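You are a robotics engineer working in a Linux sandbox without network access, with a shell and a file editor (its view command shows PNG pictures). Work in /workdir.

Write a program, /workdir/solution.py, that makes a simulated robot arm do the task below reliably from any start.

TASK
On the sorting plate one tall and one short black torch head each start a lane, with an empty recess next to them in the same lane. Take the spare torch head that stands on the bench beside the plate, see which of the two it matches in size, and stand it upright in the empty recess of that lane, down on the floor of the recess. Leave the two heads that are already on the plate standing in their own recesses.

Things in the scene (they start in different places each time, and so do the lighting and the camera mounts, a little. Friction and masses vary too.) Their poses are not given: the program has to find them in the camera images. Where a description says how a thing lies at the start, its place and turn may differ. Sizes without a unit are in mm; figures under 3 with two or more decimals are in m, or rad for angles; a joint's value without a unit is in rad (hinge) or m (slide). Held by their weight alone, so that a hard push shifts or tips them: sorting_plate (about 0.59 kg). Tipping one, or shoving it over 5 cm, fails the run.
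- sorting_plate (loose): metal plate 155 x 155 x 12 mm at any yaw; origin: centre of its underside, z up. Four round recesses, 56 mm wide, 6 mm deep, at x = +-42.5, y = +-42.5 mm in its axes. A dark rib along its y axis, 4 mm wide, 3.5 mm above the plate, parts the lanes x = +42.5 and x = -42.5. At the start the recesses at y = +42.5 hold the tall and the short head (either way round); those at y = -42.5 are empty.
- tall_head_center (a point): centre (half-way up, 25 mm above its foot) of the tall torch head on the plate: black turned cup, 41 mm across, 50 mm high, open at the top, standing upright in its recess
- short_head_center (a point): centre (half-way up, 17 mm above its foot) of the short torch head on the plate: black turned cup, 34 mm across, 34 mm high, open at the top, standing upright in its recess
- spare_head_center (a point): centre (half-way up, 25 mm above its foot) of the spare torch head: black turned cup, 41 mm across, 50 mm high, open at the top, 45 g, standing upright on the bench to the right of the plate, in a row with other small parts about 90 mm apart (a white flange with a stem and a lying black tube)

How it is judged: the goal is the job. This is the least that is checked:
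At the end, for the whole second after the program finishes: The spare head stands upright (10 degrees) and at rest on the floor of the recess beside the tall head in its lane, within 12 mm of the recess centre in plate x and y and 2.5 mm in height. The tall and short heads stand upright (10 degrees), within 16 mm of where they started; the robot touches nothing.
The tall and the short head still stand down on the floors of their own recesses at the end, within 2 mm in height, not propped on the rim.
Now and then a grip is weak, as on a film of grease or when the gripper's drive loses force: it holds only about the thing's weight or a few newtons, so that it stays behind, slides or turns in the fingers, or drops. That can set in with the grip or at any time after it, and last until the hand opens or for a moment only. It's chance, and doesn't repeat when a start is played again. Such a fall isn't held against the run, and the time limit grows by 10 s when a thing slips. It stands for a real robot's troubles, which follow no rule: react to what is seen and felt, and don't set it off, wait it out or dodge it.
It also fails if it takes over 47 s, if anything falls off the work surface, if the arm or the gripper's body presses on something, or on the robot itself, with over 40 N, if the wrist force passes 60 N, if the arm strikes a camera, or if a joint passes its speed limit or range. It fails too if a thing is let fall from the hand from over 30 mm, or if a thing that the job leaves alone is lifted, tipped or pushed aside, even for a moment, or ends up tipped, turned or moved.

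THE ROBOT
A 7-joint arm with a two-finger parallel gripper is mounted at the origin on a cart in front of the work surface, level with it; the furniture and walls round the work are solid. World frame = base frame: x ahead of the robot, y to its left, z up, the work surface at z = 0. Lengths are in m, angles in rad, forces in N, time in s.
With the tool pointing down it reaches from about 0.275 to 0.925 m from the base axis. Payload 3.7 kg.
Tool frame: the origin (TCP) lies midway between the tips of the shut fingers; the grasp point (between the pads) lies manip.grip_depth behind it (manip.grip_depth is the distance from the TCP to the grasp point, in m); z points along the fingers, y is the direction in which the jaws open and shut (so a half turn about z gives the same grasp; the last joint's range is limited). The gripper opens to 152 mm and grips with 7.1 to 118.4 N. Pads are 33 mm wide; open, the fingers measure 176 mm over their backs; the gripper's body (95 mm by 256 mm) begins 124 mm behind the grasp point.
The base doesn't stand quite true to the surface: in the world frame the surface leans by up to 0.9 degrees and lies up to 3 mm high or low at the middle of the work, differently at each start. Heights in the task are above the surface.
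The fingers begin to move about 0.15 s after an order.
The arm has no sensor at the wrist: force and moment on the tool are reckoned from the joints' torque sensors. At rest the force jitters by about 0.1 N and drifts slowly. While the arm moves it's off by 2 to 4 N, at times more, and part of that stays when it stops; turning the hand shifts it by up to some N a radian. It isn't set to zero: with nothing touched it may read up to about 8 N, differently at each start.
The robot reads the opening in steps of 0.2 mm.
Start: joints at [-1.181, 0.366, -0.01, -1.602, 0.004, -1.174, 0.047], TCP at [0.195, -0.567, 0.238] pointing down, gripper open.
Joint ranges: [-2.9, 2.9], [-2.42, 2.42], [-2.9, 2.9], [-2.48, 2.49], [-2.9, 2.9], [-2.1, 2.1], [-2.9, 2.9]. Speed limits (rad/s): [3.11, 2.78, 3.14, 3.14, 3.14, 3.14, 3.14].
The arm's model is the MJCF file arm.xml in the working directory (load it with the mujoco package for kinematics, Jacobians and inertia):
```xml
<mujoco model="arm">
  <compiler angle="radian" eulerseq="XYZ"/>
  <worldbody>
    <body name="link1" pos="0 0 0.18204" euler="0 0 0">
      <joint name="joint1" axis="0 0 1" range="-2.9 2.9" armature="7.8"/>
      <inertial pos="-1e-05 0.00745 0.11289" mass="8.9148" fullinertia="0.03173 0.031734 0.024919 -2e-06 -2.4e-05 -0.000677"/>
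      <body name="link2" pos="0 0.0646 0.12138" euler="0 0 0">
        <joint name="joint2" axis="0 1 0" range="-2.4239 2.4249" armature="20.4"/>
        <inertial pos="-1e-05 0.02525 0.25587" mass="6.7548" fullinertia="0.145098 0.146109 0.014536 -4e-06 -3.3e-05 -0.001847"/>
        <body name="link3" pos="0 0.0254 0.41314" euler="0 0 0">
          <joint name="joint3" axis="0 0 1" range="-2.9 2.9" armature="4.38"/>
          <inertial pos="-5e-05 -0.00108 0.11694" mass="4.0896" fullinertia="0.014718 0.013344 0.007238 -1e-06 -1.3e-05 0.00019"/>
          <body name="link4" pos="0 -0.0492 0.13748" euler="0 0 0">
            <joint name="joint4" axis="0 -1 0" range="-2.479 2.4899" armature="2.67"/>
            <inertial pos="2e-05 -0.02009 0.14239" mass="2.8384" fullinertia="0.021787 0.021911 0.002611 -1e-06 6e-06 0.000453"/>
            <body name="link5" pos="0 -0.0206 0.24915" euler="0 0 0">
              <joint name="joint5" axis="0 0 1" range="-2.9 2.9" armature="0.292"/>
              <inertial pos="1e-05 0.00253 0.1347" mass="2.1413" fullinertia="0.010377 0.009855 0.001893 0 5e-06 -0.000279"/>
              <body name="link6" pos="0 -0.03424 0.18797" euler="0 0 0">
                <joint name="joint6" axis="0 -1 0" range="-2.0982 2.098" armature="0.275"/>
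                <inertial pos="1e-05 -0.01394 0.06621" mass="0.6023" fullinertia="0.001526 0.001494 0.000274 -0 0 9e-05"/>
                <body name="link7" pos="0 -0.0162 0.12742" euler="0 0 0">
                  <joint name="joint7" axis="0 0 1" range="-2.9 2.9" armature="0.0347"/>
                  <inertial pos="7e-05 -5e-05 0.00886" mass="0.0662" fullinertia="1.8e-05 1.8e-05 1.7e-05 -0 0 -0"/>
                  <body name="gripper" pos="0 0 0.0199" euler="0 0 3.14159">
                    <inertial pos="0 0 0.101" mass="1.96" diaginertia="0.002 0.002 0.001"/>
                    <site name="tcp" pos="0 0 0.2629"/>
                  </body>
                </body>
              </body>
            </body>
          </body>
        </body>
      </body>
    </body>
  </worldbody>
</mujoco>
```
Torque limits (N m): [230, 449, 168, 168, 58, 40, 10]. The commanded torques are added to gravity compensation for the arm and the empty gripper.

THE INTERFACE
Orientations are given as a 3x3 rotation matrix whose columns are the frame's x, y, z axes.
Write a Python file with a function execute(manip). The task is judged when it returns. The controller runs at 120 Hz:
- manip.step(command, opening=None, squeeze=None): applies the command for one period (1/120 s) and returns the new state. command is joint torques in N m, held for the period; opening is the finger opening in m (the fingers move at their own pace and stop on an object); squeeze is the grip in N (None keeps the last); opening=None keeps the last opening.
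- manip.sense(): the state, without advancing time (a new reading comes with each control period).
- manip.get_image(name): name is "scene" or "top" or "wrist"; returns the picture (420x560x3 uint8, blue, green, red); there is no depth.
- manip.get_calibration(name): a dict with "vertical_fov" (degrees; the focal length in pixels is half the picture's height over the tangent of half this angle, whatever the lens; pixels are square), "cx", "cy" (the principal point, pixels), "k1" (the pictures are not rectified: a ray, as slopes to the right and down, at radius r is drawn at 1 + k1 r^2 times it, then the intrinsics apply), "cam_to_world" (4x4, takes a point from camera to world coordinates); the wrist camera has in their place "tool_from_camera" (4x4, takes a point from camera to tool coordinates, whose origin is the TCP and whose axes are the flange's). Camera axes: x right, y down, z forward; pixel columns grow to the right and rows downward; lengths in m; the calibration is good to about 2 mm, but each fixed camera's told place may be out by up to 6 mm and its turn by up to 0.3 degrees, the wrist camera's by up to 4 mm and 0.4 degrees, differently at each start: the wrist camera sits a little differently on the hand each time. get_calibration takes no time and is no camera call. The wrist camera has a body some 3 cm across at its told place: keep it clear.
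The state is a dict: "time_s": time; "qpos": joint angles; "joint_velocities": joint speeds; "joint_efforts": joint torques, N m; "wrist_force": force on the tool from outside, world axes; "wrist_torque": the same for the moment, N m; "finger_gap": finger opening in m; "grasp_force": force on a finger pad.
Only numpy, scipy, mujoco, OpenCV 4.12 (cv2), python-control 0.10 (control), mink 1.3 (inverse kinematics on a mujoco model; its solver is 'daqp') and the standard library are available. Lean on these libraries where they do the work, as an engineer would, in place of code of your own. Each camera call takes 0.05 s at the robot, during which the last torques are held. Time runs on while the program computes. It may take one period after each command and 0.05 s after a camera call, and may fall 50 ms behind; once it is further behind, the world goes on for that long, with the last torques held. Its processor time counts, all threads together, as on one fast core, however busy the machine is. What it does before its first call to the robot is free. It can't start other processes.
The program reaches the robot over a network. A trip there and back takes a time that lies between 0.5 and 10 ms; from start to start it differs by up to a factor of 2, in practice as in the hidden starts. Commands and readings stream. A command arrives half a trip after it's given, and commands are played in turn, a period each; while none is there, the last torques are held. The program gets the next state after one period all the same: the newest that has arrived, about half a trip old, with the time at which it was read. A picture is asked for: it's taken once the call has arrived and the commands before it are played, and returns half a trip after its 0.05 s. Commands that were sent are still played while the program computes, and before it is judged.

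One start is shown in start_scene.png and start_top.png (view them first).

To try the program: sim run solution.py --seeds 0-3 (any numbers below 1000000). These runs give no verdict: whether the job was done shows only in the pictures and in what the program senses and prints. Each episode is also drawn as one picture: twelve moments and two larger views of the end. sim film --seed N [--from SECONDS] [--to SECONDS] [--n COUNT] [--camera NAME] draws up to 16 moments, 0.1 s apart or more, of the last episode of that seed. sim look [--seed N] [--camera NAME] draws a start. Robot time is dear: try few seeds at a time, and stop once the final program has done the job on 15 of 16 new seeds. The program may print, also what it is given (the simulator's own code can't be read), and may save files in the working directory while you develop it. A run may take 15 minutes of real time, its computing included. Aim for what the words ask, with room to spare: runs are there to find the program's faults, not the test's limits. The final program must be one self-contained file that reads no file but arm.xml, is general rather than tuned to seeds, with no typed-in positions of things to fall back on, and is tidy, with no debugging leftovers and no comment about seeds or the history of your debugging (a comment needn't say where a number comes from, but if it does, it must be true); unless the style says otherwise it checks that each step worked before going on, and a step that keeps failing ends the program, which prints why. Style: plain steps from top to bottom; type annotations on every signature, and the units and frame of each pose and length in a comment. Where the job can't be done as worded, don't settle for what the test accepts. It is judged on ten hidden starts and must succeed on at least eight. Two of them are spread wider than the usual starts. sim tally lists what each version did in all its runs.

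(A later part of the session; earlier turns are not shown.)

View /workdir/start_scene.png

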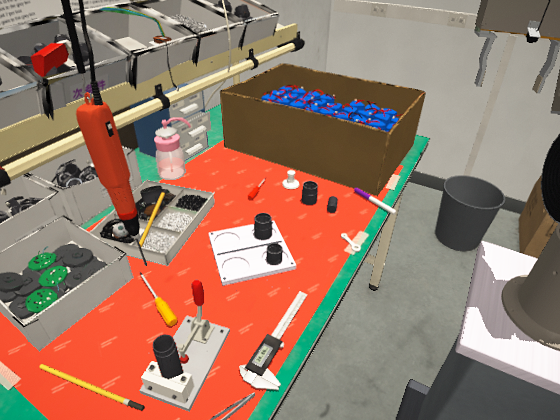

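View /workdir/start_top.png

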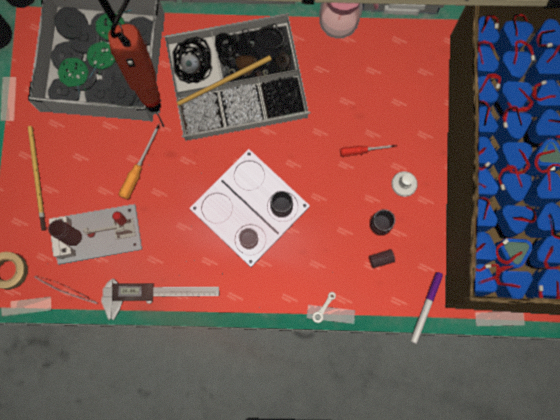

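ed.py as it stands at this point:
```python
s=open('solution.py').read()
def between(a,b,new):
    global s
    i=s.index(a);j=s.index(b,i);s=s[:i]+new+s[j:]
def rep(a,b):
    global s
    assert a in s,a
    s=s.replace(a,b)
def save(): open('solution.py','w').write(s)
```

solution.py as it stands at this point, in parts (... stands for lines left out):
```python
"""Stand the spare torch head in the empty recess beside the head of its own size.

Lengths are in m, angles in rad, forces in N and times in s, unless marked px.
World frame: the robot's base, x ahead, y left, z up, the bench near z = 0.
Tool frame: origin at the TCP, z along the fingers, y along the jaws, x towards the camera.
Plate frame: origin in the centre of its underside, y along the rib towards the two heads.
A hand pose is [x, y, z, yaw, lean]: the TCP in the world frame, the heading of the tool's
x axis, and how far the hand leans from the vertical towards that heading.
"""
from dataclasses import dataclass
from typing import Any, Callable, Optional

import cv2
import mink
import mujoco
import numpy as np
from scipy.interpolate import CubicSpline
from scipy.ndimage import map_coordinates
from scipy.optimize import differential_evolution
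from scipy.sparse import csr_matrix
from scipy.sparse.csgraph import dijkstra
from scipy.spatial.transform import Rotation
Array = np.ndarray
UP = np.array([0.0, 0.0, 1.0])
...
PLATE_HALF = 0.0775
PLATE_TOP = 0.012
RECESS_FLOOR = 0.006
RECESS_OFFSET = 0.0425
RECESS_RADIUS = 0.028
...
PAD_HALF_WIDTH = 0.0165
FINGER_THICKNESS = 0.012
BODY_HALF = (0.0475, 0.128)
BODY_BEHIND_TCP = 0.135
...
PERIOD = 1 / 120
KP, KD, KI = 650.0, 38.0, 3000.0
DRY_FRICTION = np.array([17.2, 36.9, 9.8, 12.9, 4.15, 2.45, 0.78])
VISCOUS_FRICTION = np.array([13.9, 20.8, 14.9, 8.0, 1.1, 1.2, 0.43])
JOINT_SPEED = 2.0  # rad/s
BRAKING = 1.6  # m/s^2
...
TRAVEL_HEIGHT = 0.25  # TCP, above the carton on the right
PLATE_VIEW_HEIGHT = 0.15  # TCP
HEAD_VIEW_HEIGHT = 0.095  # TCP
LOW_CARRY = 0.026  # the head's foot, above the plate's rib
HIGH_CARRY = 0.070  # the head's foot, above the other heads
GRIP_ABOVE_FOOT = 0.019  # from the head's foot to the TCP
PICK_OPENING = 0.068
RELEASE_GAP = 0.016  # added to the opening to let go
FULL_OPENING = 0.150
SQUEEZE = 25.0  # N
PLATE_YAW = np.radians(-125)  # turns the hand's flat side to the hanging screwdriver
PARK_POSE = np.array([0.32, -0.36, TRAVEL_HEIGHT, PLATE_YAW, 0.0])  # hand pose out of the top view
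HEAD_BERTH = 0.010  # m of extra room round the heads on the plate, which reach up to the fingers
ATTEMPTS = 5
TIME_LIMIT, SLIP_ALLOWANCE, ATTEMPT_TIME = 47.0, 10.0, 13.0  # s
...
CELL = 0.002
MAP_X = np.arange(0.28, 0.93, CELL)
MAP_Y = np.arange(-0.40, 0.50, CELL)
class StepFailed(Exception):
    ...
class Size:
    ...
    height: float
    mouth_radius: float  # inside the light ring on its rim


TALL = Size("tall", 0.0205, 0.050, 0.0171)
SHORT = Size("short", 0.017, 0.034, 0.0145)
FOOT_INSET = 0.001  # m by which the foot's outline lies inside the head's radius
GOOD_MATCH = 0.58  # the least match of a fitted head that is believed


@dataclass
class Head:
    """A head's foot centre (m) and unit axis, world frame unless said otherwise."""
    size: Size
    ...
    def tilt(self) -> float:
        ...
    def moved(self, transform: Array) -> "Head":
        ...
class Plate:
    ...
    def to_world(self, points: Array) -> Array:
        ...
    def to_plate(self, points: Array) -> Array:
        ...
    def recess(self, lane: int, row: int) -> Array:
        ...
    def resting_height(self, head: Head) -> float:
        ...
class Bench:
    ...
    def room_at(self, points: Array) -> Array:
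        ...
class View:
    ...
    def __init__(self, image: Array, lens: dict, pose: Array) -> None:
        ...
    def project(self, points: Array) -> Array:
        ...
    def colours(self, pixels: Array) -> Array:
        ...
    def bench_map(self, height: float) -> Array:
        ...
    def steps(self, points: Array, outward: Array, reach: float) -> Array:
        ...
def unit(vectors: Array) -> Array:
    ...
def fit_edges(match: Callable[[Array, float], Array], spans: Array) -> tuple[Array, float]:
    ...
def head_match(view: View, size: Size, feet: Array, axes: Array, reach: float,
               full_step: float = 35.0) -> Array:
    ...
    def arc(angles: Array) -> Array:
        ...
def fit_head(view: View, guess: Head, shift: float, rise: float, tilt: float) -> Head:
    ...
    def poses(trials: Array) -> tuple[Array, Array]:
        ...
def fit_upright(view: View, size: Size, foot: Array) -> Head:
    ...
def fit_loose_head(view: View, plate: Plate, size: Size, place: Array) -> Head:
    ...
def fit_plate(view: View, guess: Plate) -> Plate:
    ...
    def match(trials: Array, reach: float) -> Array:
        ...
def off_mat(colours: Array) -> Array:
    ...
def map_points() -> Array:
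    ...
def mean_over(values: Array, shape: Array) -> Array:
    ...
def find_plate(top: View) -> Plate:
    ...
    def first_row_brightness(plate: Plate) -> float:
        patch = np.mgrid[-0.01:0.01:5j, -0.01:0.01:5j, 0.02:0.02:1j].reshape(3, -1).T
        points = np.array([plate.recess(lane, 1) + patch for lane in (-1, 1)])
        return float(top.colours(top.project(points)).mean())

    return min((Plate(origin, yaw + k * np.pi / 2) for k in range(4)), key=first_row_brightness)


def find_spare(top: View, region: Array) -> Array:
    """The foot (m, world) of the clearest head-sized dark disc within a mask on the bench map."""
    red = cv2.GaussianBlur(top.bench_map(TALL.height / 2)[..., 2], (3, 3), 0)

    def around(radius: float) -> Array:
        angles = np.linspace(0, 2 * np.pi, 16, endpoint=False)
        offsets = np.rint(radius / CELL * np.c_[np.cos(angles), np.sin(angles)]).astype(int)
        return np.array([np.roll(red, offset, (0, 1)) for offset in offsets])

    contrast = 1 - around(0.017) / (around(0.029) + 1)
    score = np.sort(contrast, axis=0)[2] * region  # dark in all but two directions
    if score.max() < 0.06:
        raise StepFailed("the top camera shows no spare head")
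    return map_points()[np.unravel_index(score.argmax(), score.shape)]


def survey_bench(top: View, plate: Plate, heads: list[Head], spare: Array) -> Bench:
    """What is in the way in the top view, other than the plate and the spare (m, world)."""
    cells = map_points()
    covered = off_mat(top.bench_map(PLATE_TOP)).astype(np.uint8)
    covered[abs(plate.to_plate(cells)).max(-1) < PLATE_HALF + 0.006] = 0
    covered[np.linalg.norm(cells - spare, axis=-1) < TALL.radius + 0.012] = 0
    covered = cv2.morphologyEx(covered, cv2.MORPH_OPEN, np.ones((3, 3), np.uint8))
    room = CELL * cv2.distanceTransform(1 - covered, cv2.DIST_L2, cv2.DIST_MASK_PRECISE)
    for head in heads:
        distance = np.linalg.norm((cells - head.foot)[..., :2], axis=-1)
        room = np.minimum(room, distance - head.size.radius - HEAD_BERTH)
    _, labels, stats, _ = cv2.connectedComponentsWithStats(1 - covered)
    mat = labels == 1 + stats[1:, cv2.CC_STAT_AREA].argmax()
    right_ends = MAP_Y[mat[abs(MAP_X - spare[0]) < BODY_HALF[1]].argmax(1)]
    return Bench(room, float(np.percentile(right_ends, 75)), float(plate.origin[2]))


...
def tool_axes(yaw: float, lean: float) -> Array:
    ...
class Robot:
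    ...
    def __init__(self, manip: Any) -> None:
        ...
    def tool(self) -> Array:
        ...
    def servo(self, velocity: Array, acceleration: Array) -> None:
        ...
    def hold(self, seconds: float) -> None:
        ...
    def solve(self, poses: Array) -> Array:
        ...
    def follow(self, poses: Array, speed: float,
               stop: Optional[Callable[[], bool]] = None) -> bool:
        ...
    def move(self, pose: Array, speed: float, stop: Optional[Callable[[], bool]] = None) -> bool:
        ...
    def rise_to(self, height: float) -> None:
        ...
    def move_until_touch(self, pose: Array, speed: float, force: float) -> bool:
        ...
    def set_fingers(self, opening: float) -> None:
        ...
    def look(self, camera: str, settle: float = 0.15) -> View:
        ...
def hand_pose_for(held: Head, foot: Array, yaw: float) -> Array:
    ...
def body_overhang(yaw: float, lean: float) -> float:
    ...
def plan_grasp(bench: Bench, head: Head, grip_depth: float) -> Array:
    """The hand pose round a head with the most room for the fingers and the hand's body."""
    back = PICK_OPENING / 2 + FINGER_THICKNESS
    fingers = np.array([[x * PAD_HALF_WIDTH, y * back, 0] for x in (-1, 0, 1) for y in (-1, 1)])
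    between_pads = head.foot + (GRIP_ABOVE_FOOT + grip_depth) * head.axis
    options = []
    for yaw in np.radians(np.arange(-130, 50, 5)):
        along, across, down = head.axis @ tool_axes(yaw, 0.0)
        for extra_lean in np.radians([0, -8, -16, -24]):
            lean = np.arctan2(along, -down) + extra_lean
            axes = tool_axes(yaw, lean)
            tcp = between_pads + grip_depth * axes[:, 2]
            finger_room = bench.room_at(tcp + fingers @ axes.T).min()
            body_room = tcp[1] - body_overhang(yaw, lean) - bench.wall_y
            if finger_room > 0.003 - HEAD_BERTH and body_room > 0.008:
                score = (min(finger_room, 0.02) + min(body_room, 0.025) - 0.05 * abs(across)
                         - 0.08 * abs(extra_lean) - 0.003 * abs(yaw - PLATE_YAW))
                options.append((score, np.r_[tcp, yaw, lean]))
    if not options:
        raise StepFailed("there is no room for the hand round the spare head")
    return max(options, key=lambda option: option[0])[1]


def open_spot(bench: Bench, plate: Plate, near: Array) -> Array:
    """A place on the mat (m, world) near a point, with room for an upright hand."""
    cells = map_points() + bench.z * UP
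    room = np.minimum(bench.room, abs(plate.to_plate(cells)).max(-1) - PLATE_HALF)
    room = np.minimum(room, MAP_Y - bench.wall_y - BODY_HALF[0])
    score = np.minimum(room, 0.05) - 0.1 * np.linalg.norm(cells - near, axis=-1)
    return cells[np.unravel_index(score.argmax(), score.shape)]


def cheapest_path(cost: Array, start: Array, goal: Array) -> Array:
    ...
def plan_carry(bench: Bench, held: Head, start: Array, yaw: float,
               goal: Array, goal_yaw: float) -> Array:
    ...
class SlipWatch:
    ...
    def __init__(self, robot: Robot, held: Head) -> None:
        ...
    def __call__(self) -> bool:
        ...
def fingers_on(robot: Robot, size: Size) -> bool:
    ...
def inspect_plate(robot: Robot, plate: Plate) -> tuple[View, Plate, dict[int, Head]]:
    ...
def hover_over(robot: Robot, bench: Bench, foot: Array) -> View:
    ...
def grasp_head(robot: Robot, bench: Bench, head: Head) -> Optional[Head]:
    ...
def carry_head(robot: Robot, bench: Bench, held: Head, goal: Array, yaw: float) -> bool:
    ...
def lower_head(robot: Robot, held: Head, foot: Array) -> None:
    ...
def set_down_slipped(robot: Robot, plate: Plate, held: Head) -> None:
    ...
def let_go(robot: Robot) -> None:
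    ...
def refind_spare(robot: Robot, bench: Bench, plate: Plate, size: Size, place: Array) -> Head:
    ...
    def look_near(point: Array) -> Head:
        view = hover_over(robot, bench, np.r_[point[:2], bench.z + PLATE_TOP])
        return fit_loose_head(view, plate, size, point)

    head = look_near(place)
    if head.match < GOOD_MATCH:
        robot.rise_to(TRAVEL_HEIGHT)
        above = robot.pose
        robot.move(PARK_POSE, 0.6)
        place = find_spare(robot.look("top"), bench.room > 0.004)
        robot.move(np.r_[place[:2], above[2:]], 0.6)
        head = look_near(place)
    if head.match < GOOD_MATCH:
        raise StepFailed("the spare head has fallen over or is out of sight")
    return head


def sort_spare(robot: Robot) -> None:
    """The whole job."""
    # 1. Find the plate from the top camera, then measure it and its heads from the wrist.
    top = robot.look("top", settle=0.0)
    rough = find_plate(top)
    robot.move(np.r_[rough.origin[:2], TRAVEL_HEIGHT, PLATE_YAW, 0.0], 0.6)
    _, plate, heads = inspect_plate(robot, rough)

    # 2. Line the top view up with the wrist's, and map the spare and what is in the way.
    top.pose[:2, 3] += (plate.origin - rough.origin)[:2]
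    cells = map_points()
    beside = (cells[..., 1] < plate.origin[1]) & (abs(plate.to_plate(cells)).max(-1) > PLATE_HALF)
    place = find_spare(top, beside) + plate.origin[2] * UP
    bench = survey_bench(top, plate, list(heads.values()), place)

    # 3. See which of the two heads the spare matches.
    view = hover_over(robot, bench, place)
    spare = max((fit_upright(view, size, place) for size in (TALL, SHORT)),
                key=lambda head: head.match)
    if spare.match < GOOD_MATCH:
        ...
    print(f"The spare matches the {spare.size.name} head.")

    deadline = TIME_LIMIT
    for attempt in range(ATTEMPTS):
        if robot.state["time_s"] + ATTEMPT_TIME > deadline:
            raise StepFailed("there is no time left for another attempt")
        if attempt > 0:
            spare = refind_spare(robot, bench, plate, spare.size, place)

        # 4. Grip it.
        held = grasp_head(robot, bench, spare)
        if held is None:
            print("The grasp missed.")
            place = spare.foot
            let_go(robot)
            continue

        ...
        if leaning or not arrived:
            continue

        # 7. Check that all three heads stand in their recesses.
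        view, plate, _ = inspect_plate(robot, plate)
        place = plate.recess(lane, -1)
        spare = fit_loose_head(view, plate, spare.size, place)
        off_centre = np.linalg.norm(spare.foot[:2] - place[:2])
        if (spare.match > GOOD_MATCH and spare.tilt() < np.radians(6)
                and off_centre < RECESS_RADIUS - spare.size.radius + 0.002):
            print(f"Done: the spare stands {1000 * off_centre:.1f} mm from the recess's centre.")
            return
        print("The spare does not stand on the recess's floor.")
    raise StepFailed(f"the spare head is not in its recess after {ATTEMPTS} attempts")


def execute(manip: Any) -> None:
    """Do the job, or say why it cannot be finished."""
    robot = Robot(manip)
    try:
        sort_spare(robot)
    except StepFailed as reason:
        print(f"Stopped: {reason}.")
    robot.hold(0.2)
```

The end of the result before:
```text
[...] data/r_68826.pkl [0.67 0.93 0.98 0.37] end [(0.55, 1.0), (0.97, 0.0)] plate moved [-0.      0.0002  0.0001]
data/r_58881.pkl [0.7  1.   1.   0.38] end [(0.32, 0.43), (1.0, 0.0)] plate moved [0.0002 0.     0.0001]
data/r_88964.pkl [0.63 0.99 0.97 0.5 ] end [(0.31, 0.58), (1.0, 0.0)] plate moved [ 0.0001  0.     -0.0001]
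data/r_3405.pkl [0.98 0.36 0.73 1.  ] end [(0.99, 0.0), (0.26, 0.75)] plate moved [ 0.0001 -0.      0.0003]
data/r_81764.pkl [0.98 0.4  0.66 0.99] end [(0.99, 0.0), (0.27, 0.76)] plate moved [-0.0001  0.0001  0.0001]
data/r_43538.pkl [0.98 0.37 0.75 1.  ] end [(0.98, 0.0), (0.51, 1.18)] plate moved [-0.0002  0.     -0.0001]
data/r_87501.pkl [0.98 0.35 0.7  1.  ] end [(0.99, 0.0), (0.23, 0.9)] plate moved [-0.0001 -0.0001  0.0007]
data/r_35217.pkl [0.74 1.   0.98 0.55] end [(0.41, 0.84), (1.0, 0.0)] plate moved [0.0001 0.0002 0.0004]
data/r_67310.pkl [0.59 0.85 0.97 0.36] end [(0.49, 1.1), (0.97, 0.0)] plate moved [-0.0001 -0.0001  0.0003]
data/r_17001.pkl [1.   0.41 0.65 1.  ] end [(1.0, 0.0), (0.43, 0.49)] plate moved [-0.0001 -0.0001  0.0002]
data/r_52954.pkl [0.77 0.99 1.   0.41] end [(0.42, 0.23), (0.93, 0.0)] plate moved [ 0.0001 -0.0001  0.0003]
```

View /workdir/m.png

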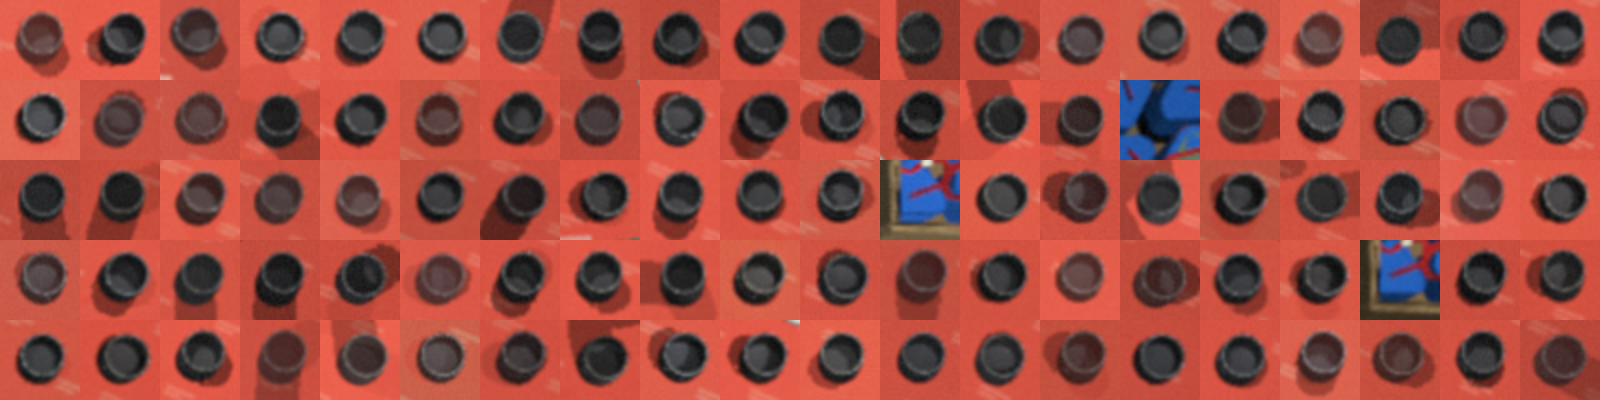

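```bash
cd /workdir; python3 - <<'E'
from ed import *
rep("GOOD_MATCH = 0.58","GOOD_MATCH = 0.64")
rep("def find_spare",'''def mat_right_of(top: View, plate: Plate) -> Array:
    """Mask on the bench map of the places right of the plate that have mostly mat round them."""
    cells = map_points()
    on_mat = cv2.blur(off_mat(top.bench_map(0.0)), (61, 61)) < 0.55
    return (on_mat & (cells[..., 1] < plate.origin[1])
            & (abs(plate.to_plate(cells)).max(-1) > PLATE_HALF))


def find_spare''')
between("    cells = map_points()\n    beside","    bench = survey","    place = find_spare(top, mat_right_of(top, plate)) + plate.origin[2] * UP\n")
rep("bench.room > 0.004)","(bench.room > 0.004) & (MAP_Y > bench.wall_y))")
rep("def sort_spare(robot: Robot) -> None:\n    \"\"\"The whole job.\"\"\"",'''def is_seated(head: Head, recess: Array) -> bool:
    """Whether a head stands upright inside a recess (the centre of its floor in m, world)."""
    off_centre = np.linalg.norm(head.foot[:2] - recess[:2])
    return head.match > GOOD_MATCH and head.tilt() < np.radians(6) and off_centre < 0.009


def sort_spare(robot: Robot) -> float:
    """The whole job; returns how far (m) from its recess's centre the spare was last seen."""''')
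rep("            spare = refind_spare(robot, bench, plate, spare.size, place)\n","""            spare = refind_spare(robot, bench, plate, spare.size, place)
            if is_seated(spare, plate.recess(lane, -1)):
                break
""")
between("        off_centre = np.linalg.norm(spare.foot","\n\ndef execute",'''        if is_seated(spare, place):
            break
        print("The spare does not seem to stand on the recess's floor.")
    else:
        raise StepFailed(f"the spare head is not in its recess after {ATTEMPTS} attempts")
    return float(np.linalg.norm((spare.foot - plate.recess(lane, -1))[:2]))
''')
rep("        sort_spare(robot)\n","""        off_centre = sort_spare(robot)
        print(f"Done: the spare stands in its recess, {1000 * off_centre:.1f} mm off centre.")
""")
save()
E
sed -i 's/reg=(map_points.*$/reg=mat_right_of(top,p)/; s/^for f in glob.*/for f in []:/' t8.py
cat >> t8.py <<'E'
S,L=pickle.load(open('data/r_58881.pkl','rb'));p=fit_plate(V(S[1]),find_plate(V(S[0])));v=V([s for s in S if 22<s[3]['time_s']<23][0])
print(fit_loose_head(v,p,TALL,np.array([.6,.178,0])),fit_upright(v,TALL,np.array([.6,.178,.011])))
E
python3 t8.py
```

View /workdir/m.png

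```bash
cd /workdir; sed -n '/the steps of the job/,$p' solution.py
```

```text
11 0.5 [ 0.646 -0.108  0.   ]
11 0.7 [ 0.646 -0.108  0.   ]
15 0.7 [ 0.586 -0.064  0.   ]
19 0.7 [0.754 0.072 0.   ]
21 0.7 [0.754 0.046 0.   ]
23 0.7 [0.772 0.068 0.   ]
{0.5: 4, 0.7: 25} 0
Head(size=Size(name='tall', radius=0.0205, height=0.05, mouth_radius=0.0171), foot=array([0.599 , 0.1689, 0.0164]), axis=array([-0.0044,  0.2507,  0.968 ]), match=0.9999921321868896) Head(size=Size(name='tall', radius=0.0205, height=0.05, mouth_radius=0.0171), foot=array([0.5998, 0.1831, 0.011 ]), axis=array([0., 0., 1.]), match=0.6583877205848694)
```

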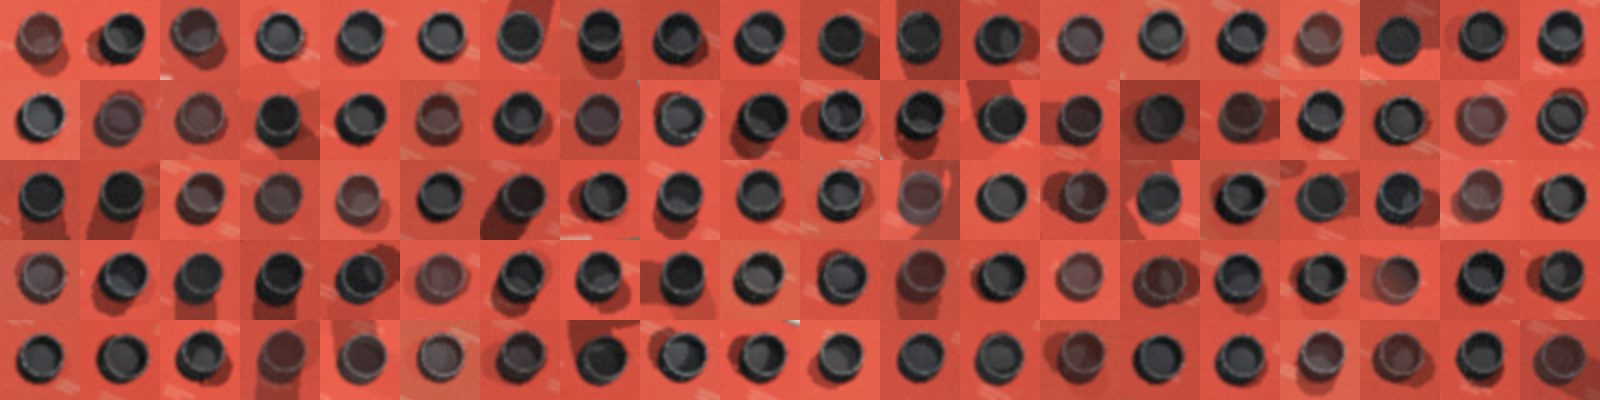

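```text
# ---------------------------------------------------------------- the steps of the job

class SlipWatch:
    """Tells, from the fingers and from wrist pictures, whether a held head (tool frame) slips."""

    def __init__(self, robot: Robot, held: Head) -> None:
        self.robot, self.held = robot, held
        self.next_picture = 0.0  # s

    def __call__(self) -> bool:
        robot, held = self.robot, self.held
        if not fingers_on(robot, held.size) or robot.state["grasp_force"] < 0.08 * SQUEEZE:
            return True
        if robot.state["time_s"] < self.next_picture:
            return False
        head = held.moved(robot.tool())
        view = robot.look("wrist", settle=0.0)
        self.next_picture = robot.state["time_s"] + 0.1
        slides = np.arange(-0.002, 0.03, 0.001)[:, None]  # m, out of the fingers
        matches = head_match(view, head.size, head.foot - slides * head.axis, head.axis[None],
                             1.2, full_step=14.0)
        return bool(slides[matches.argmax(), 0] > 0.0035 or matches.max() < 0.6 * held.match)


def fingers_on(robot: Robot, size: Size) -> bool:
    """Whether the finger gap is that of a head of this size."""
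    return abs(robot.state["finger_gap"] - 2 * size.radius) < 0.006


def inspect_plate(robot: Robot, plate: Plate) -> tuple[View, Plate, dict[int, Head]]:
    """Look down on the plate: the picture, the plate and the head that starts each lane."""
    robot.opening = FULL_OPENING
    robot.move(np.r_[plate.origin[:2], PLATE_VIEW_HEIGHT, PLATE_YAW, 0.0], 0.35)
    view = robot.look("wrist")
    plate = fit_plate(view, plate)
    robot.hold(0.05)
    either_way = [{lane: fit_upright(view, TALL, plate.recess(lane, 1)),
                   -lane: fit_upright(view, SHORT, plate.recess(-lane, 1))} for lane in (-1, 1)]
    heads = max(either_way, key=lambda pair: pair[-1].match + pair[1].match)
    if min(head.match for head in heads.values()) < GOOD_MATCH:
        raise StepFailed("the plate does not show a tall and a short head in their recesses")
    return view, plate, heads


def hover_over(robot: Robot, bench: Bench, foot: Array) -> View:
    """Look down on a head's place (m, world), the hand already turned for the grasp."""
    robot.opening = PICK_OPENING
    grasp = plan_grasp(bench, Head(TALL, foot, UP), robot.manip.grip_depth)
    robot.move(np.r_[foot[:2], foot[2] + HEAD_VIEW_HEIGHT, grasp[3], 0.0], 0.35)
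    return robot.look("wrist")


def grasp_head(robot: Robot, bench: Bench, head: Head) -> Optional[Head]:
    """Grip a head; its pose in the tool frame, or None if it is not in the fingers."""
    grasp = plan_grasp(bench, head, robot.manip.grip_depth)
    robot.move(grasp + np.r_[0.05 * head.axis, 0, 0], 0.2)
    if robot.move_until_touch(grasp, 0.07, 12.0):
        return None
    robot.set_fingers(0.0)
    if not fingers_on(robot, head.size):
        return None
    view = robot.look("wrist", settle=0.0)
    to_tool = np.linalg.inv(robot.tool())
    held = fit_head(view, head, 0.014, 0.0, head.tilt()).moved(to_tool)
    return held if held.match > GOOD_MATCH else None


def carry_head(robot: Robot, bench: Bench, held: Head, goal: Array, yaw: float) -> bool:
    """Lift a held head and bring it above a point (m, world); False as soon as it slips."""
    route = plan_carry(bench, held, held.moved(robot.tool()).foot, robot.pose[3], goal, yaw)
    slipped = SlipWatch(robot, held)
    return robot.move(route[0], 0.08, slipped) and robot.follow(route, 0.16, slipped)


def lower_head(robot: Robot, held: Head, foot: Array) -> None:
    """Lower a held head onto a point (m, world) until the hand feels it stand."""
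    above, below = (hand_pose_for(held, foot + rise * UP, robot.pose[3]) for rise in (0.008, -0.006))
    robot.hold(0.1)
    touched = robot.pose[2] > above[2] and robot.move_until_touch(above, 0.02, 7.0)
    if not touched and not robot.move_until_touch(below, 0.01, 6.0):
        print("No touch felt on the way down: the head is loose in the fingers.")


def set_down_slipped(robot: Robot, plate: Plate, held: Head) -> None:
    """Stand a head that has slipped where it is, or just off the plate if it is over its edge."""
    if not fingers_on(robot, held.size):
        return
    foot = plate.to_plate(held.moved(robot.tool()).foot)
    side = abs(foot[:2]).argmax()
    on_plate = abs(foot[side]) < PLATE_HALF - 0.006
    clear = PLATE_HALF + held.size.radius + 0.005
    if not on_plate and abs(foot[side]) < clear:
        foot[side] = np.copysign(clear, foot[side])
        robot.move(hand_pose_for(held, plate.to_world(foot), robot.pose[3]), 0.08)
    foot[2] = PLATE_TOP if on_plate else 0.0
    if fingers_on(robot, held.size):
        lower_head(robot, held, plate.to_world(foot))


def let_go(robot: Robot) -> None:
    """Open the fingers a little, unless they are shut on nothing, and draw the hand up."""
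    if SHORT.radius < robot.state["finger_gap"] and robot.opening == 0.0:
        robot.set_fingers(robot.state["finger_gap"] + RELEASE_GAP)
    robot.rise_to(max(robot.pose[2], HEAD_VIEW_HEIGHT) + 0.01)


def refind_spare(robot: Robot, bench: Bench, plate: Plate, size: Size, place: Array) -> Head:
    """The spare, upright or propped, near a place (m, world) or else wherever the top view has it."""
    def look_near(point: Array) -> Head:
        view = hover_over(robot, bench, np.r_[point[:2], bench.z + PLATE_TOP])
        return fit_loose_head(view, plate, size, point)

    head = look_near(place)
    if head.match < GOOD_MATCH:
        robot.rise_to(TRAVEL_HEIGHT)
        above = robot.pose
        robot.move(PARK_POSE, 0.6)
        place = find_spare(robot.look("top"), (bench.room > 0.004) & (MAP_Y > bench.wall_y))
        robot.move(np.r_[place[:2], above[2:]], 0.6)
        head = look_near(place)
    if head.match < GOOD_MATCH:
        raise StepFailed("the spare head has fallen over or is out of sight")
    return head


def is_seated(head: Head, recess: Array) -> bool:
    """Whether a head stands upright inside a recess (the centre of its floor in m, world)."""
    off_centre = np.linalg.norm(head.foot[:2] - recess[:2])
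    return head.match > GOOD_MATCH and head.tilt() < np.radians(6) and off_centre < 0.009


def sort_spare(robot: Robot) -> float:
    """The whole job; returns how far (m) from its recess's centre the spare was last seen."""
    # 1. Find the plate from the top camera, then measure it and its heads from the wrist.
    top = robot.look("top", settle=0.0)
    rough = find_plate(top)
    robot.move(np.r_[rough.origin[:2], TRAVEL_HEIGHT, PLATE_YAW, 0.0], 0.6)
    _, plate, heads = inspect_plate(robot, rough)

    # 2. Line the top view up with the wrist's, and map the spare and what is in the way.
    top.pose[:2, 3] += (plate.origin - rough.origin)[:2]
    place = find_spare(top, mat_right_of(top, plate)) + plate.origin[2] * UP
    bench = survey_bench(top, plate, list(heads.values()), place)

    # 3. See which of the two heads the spare matches.
    view = hover_over(robot, bench, place)
    spare = max((fit_upright(view, size, place) for size in (TALL, SHORT)),
                key=lambda head: head.match)
    if spare.match < GOOD_MATCH:
        raise StepFailed("the thing beside the plate does not look like a standing torch head")
    lane = next(lane for lane, head in heads.items() if head.size == spare.size)
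    print(f"The spare matches the {spare.size.name} head.")

    deadline = TIME_LIMIT
    for attempt in range(ATTEMPTS):
        if robot.state["time_s"] + ATTEMPT_TIME > deadline:
            raise StepFailed("there is no time left for another attempt")
        if attempt > 0:
            spare = refind_spare(robot, bench, plate, spare.size, place)
            if is_seated(spare, plate.recess(lane, -1)):
                break

        # 4. Grip it.
        held = grasp_head(robot, bench, spare)
        if held is None:
            print("The grasp missed.")
            place = spare.foot
            let_go(robot)
            continue

        # 5. Carry it to the empty recess of its lane. A hand that leans away from the carton
        #    would there lean into the hanging screwdriver, so it first moves the head into the open.
        leaning = hand_pose_for(held, spare.foot, PLATE_YAW)[4] < -0.1
        if leaning:
            goal, yaw = open_spot(bench, plate, spare.foot), robot.pose[3]
        else:
            goal, yaw = plate.recess(lane, -1), PLATE_YAW
        arrived = carry_head(robot, bench, held, goal, yaw)

        # 6. Stand it down and let go.
        if arrived:
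            lower_head(robot, held, goal)
        else:
            print("The head slipped: setting it down to grip it afresh.")
            deadline += SLIP_ALLOWANCE
            set_down_slipped(robot, plate, held)
        place = held.moved(robot.tool()).foot
        let_go(robot)
        if leaning or not arrived:
            continue

        # 7. Check that all three heads stand in their recesses.
        view, plate, _ = inspect_plate(robot, plate)
        place = plate.recess(lane, -1)
        spare = fit_loose_head(view, plate, spare.size, place)
        if is_seated(spare, place):
            break
        print("The spare does not seem to stand on the recess's floor.")
    else:
        raise StepFailed(f"the spare head is not in its recess after {ATTEMPTS} attempts")
    return float(np.linalg.norm((spare.foot - plate.recess(lane, -1))[:2]))


def execute(manip: Any) -> None:
    """Do the job, or say why it cannot be finished."""
    robot = Robot(manip)
    try:
        off_centre = sort_spare(robot)
        print(f"Done: the spare stands in its recess, {1000 * off_centre:.1f} mm off centre.")
    except StepFailed as reason:
        print(f"Stopped: {reason}.")
    robot.hold(0.2)
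```

```bash
cd /workdir; python3 - <<'E'
from ed import *
rep("def grasp_head",'''def identify_spare(robot: Robot, top: View, plate: Plate, heads: list[Head]) -> tuple[Head, Bench]:
    """Look closely at the top view's likeliest spots until one is a head; map the room round it."""
    region = mat_right_of(top, plate)
    for _ in range(3):
        place = find_spare(top, region) + plate.origin[2] * UP
        bench = survey_bench(top, plate, heads, place)
        view = hover_over(robot, bench, place)
        spare = max((fit_upright(view, size, place) for size in (TALL, SHORT)),
                    key=lambda head: head.match)
        if spare.match > GOOD_MATCH:
            return spare, bench
        region &= np.linalg.norm(map_points() - place, axis=-1) > 0.03
    raise StepFailed("nothing beside the plate looks like a standing torch head")


def grasp_head''')
between("    # 2. Line the top","    lane = next(",'''    # 2. Line the top view up with the wrist's.
    top.pose[:2, 3] += (plate.origin - rough.origin)[:2]

    # 3. Find the spare and see which of the two heads it matches.
    spare, bench = identify_spare(robot, top, plate, list(heads.values()))
    place = spare.foot  # m, world: where the spare was last known to be
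''')
rep("MJ" if False else "Plate frame: origin","Plate frame: origin")
save()
E
cat solution.py wrap.py - > dev.py <<'E'
_fs=find_spare;_rf=refind_spare;N=[]
def find_spare(t,r):
    N.append(1);p=_fs(t,r);return p+[-.08,.03,0] if len(N)==1 else p
def refind_spare(r,b,p,s,place): return _rf(r,b,p,s,place+[0,.09,0])
E
sim run dev.py --seeds 109; awk 'length>101' solution.py; python3 -m pyflakes solution.py
```

```text
seed 109: ran (34.96 s, 2.54 s of it while the program computed)
  peaks (forces smoothed over 0.04 s; joint_speed as a share of its limit): {'wrist_N': 7.75, 'joint_speed': 0.64}
  printed:
      fit 3.5 tall [0.58   0.2538 0.009 ] 0.0 0.63
      fit 3.5 short [0.6239 0.1991 0.009 ] 0.0 0.24
      fit 3.5 tall [0.6218 0.1896 0.009 ] 0.0 0.9
      fit 3.5 short [0.5831 0.2652 0.009 ] 0.0 0.92
      fit 5.5 tall [ 0.528  -0.1094  0.003 ] 0.0 0.2
      fit 5.5 short [ 0.5294 -0.1022  0.003 ] 0.0 0.23
      fit 6.8 tall [ 0.6233 -0.148   0.003 ] 0.0 1.0
      fit 6.8 short [ 0.6164 -0.1394  0.003 ] 0.0 0.35
    The spare matches the tall head.
      fit 9.5 tall [ 0.6174 -0.1482  0.003 ] 0.0 0.96
      grasp 9.6 [ 0.6233 -0.1496  0.0221 -1.5708 -0.1396] 0.039710999999999996 [-0.0038  0.0062  0.019 ]
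      lowered 14.1 [ 0.      0.     -0.0005] [ 0.6302 -0.1091  0.0218 -1.5708 -0.139 ]
      fit 16.5 tall [0.6246 0.0146 0.0189] 0.0 0.28
      fit 16.5 tall [0.6246 0.0206 0.003 ] 0.0 0.3
      fit 16.5 tall [0.6439 0.0277 0.0175] 28.4 0.38
      fit 16.5 tall [0.64   0.0357 0.0124] 27.6 0.41
      fit 21.5 tall [ 0.6248 -0.1104  0.0132] 0.0 1.0
      fit 21.5 tall [ 0.624  -0.1084  0.003 ] 0.0 1.0
      fit 21.5 tall [ 0.6254 -0.1111  0.0122] 1.2 1.0
      fit 21.5 tall [ 0.6246 -0.1093  0.0035] 1.2 1.0
      fit 24.3 tall [ 0.6181 -0.11    0.003 ] 0.0 0.99
      grasp 24.4 [ 0.624  -0.1084  0.022  -1.3963  0.    ] 0.039928 [-0.      0.0061  0.0194]
      lowered 30.2 [ 0.     -0.0003 -0.0038] [ 0.554   0.1449  0.0245 -2.1817 -0.0006]
      fit 32.8 tall [0.5796 0.2542 0.0091] 0.0 0.62
      fit 32.8 short [0.6231 0.1986 0.0091] 0.0 0.25
      fit 32.8 tall [0.6218 0.1896 0.0091] 0.0 0.99
      fit 32.8 short [0.583  0.2653 0.0091] 0.0 0.94
      fit 32.8 tall [0.5475 0.1471 0.0136] 0.0 0.78
      fit 32.8 tall [0.5483 0.1485 0.0091] 0.0 1.0
      fit 32.8 tall [0.5487 0.1494 0.0185] 2.0 1.0
      fit 32.8 tall [0.5498 0.1511 0.0099] 4.3 1.0
    Done: the spare stands in its recess, 0.8 mm off centre.
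    data/r_21717.pkl
seed 109 drawn, picture: /workdir/pics/film_16_109.png
1 run
        rates = cruise * np.sin(np.pi / 2 * np.minimum(np.minimum(times, times[::-1]) / ramp, 1)) ** 2
    """The hand pose that has a held head (tool frame) upright with its foot at a point (m, world)."""
    """The spare, upright or propped, near a place (m, world) or else wherever the top view has it."""
```

```bash
cd /workdir; python3 - <<'E'
from ed import *
rep("        rates = cruise * np.sin(np.pi / 2 * np.minimum(np.minimum(times, times[::-1]) / ramp, 1)) ** 2\n","        ramped = np.clip(np.minimum(times, times[::-1]) / ramp, 0, 1)\n        rates = cruise * np.sin(np.pi / 2 * ramped) ** 2\n")
rep("The hand pose that has a held head (tool frame) upright with its foot at a point (m, world).","The hand pose that has a held head (tool frame) upright, its foot at a point (m, world).")
rep("near a place (m, world) or else wherever the top view has it.","near a place (m, world) or else where the top view has it.")
rep("min(body_room, 0.025)","min(body_room, 0.03)")
save()
E
sim run solution.py --seeds 5000-5003; sim run solution.py --seeds 5004-5007
```

```text
seed 5000: ran (19.32 s, 1.53 s of it while the program computed)
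  peaks (forces smoothed over 0.04 s; joint_speed as a share of its limit): {'wrist_N': 8.43, 'joint_speed': 0.64}
  printed:
    The spare matches the tall head.
    Done: the spare stands in its recess, 0.9 mm off centre.
seed 5001: ran (17.67 s, 1.51 s of it while the program computed)
  peaks (forces smoothed over 0.04 s; joint_speed as a share of its limit): {'wrist_N': 7.25, 'joint_speed': 0.64}
  printed:
    The spare matches the tall head.
    Done: the spare stands in its recess, 1.0 mm off centre.
seed 5002: ran (24.97 s, 1.83 s of it while the program computed)
  peaks (forces smoothed over 0.04 s; joint_speed as a share of its limit): {'wrist_N': 10.78, 'joint_speed': 0.64}
  printed:
    The spare matches the tall head.
    The head slipped: setting it down to grip it afresh.
    Done: the spare stands in its recess, 1.0 mm off centre.
seed 5003: ran (18.22 s, 1.5 s of it while the program computed)
  peaks (forces smoothed over 0.04 s; joint_speed as a share of its limit): {'wrist_N': 6.2, 'joint_speed': 0.64}
  printed:
    The spare matches the tall head.
    Done: the spare stands in its recess, 0.6 mm off centre.
seed 5000 drawn, picture: /workdir/pics/film_20_5000.png
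seed 5001 drawn, picture: /workdir/pics/film_20_5001.png
seed 5002 drawn, picture: /workdir/pics/film_20_5002.png
seed 5003 drawn, picture: /workdir/pics/film_20_5003.png
4 run
seed 5004: ran (24.93 s, 1.9 s of it while the program computed)
  peaks (forces smoothed over 0.04 s; joint_speed as a share of its limit): {'wrist_N': 12.39, 'joint_speed': 0.64}
  printed:
    The spare matches the tall head.
    The head slipped: setting it down to grip it afresh.
    Done: the spare stands in its recess, 0.8 mm off centre.
seed 5005: ran (17.14 s, 1.56 s of it while the program computed)
  peaks (forces smoothed over 0.04 s; joint_speed as a share of its limit): {'wrist_N': 12.28, 'joint_speed': 0.64}
  printed:
    The spare matches the tall head.
    Done: the spare stands in its recess, 1.3 mm off centre.
seed 5006: ran (17.9 s, 1.52 s of it while the program computed)
  peaks (forces smoothed over 0.04 s; joint_speed as a share of its limit): {'wrist_N': 3.79, 'joint_speed': 0.64}
  printed:
    The spare matches the tall head.
    No touch felt on the way down: the head is loose in the fingers.
    Done: the spare stands in its recess, 0.6 mm off centre.
seed 5007: ran (17.92 s, 1.48 s of it while the program computed)
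  peaks (forces smoothed over 0.04 s; joint_speed as a share of its limit): {'wrist_N': 6.64, 'joint_speed': 0.64}
  printed:
    The spare matches the tall head.
    Done: the spare stands in its recess, 0.3 mm off centre.
seed 5004 drawn, picture: /workdir/pics/film_24_5004.png
seed 5005 drawn, picture: /workdir/pics/film_24_5005.png
seed 5006 drawn, picture: /workdir/pics/film_24_5006.png
seed 5007 drawn, picture: /workdir/pics/film_24_5007.png
4 run
```

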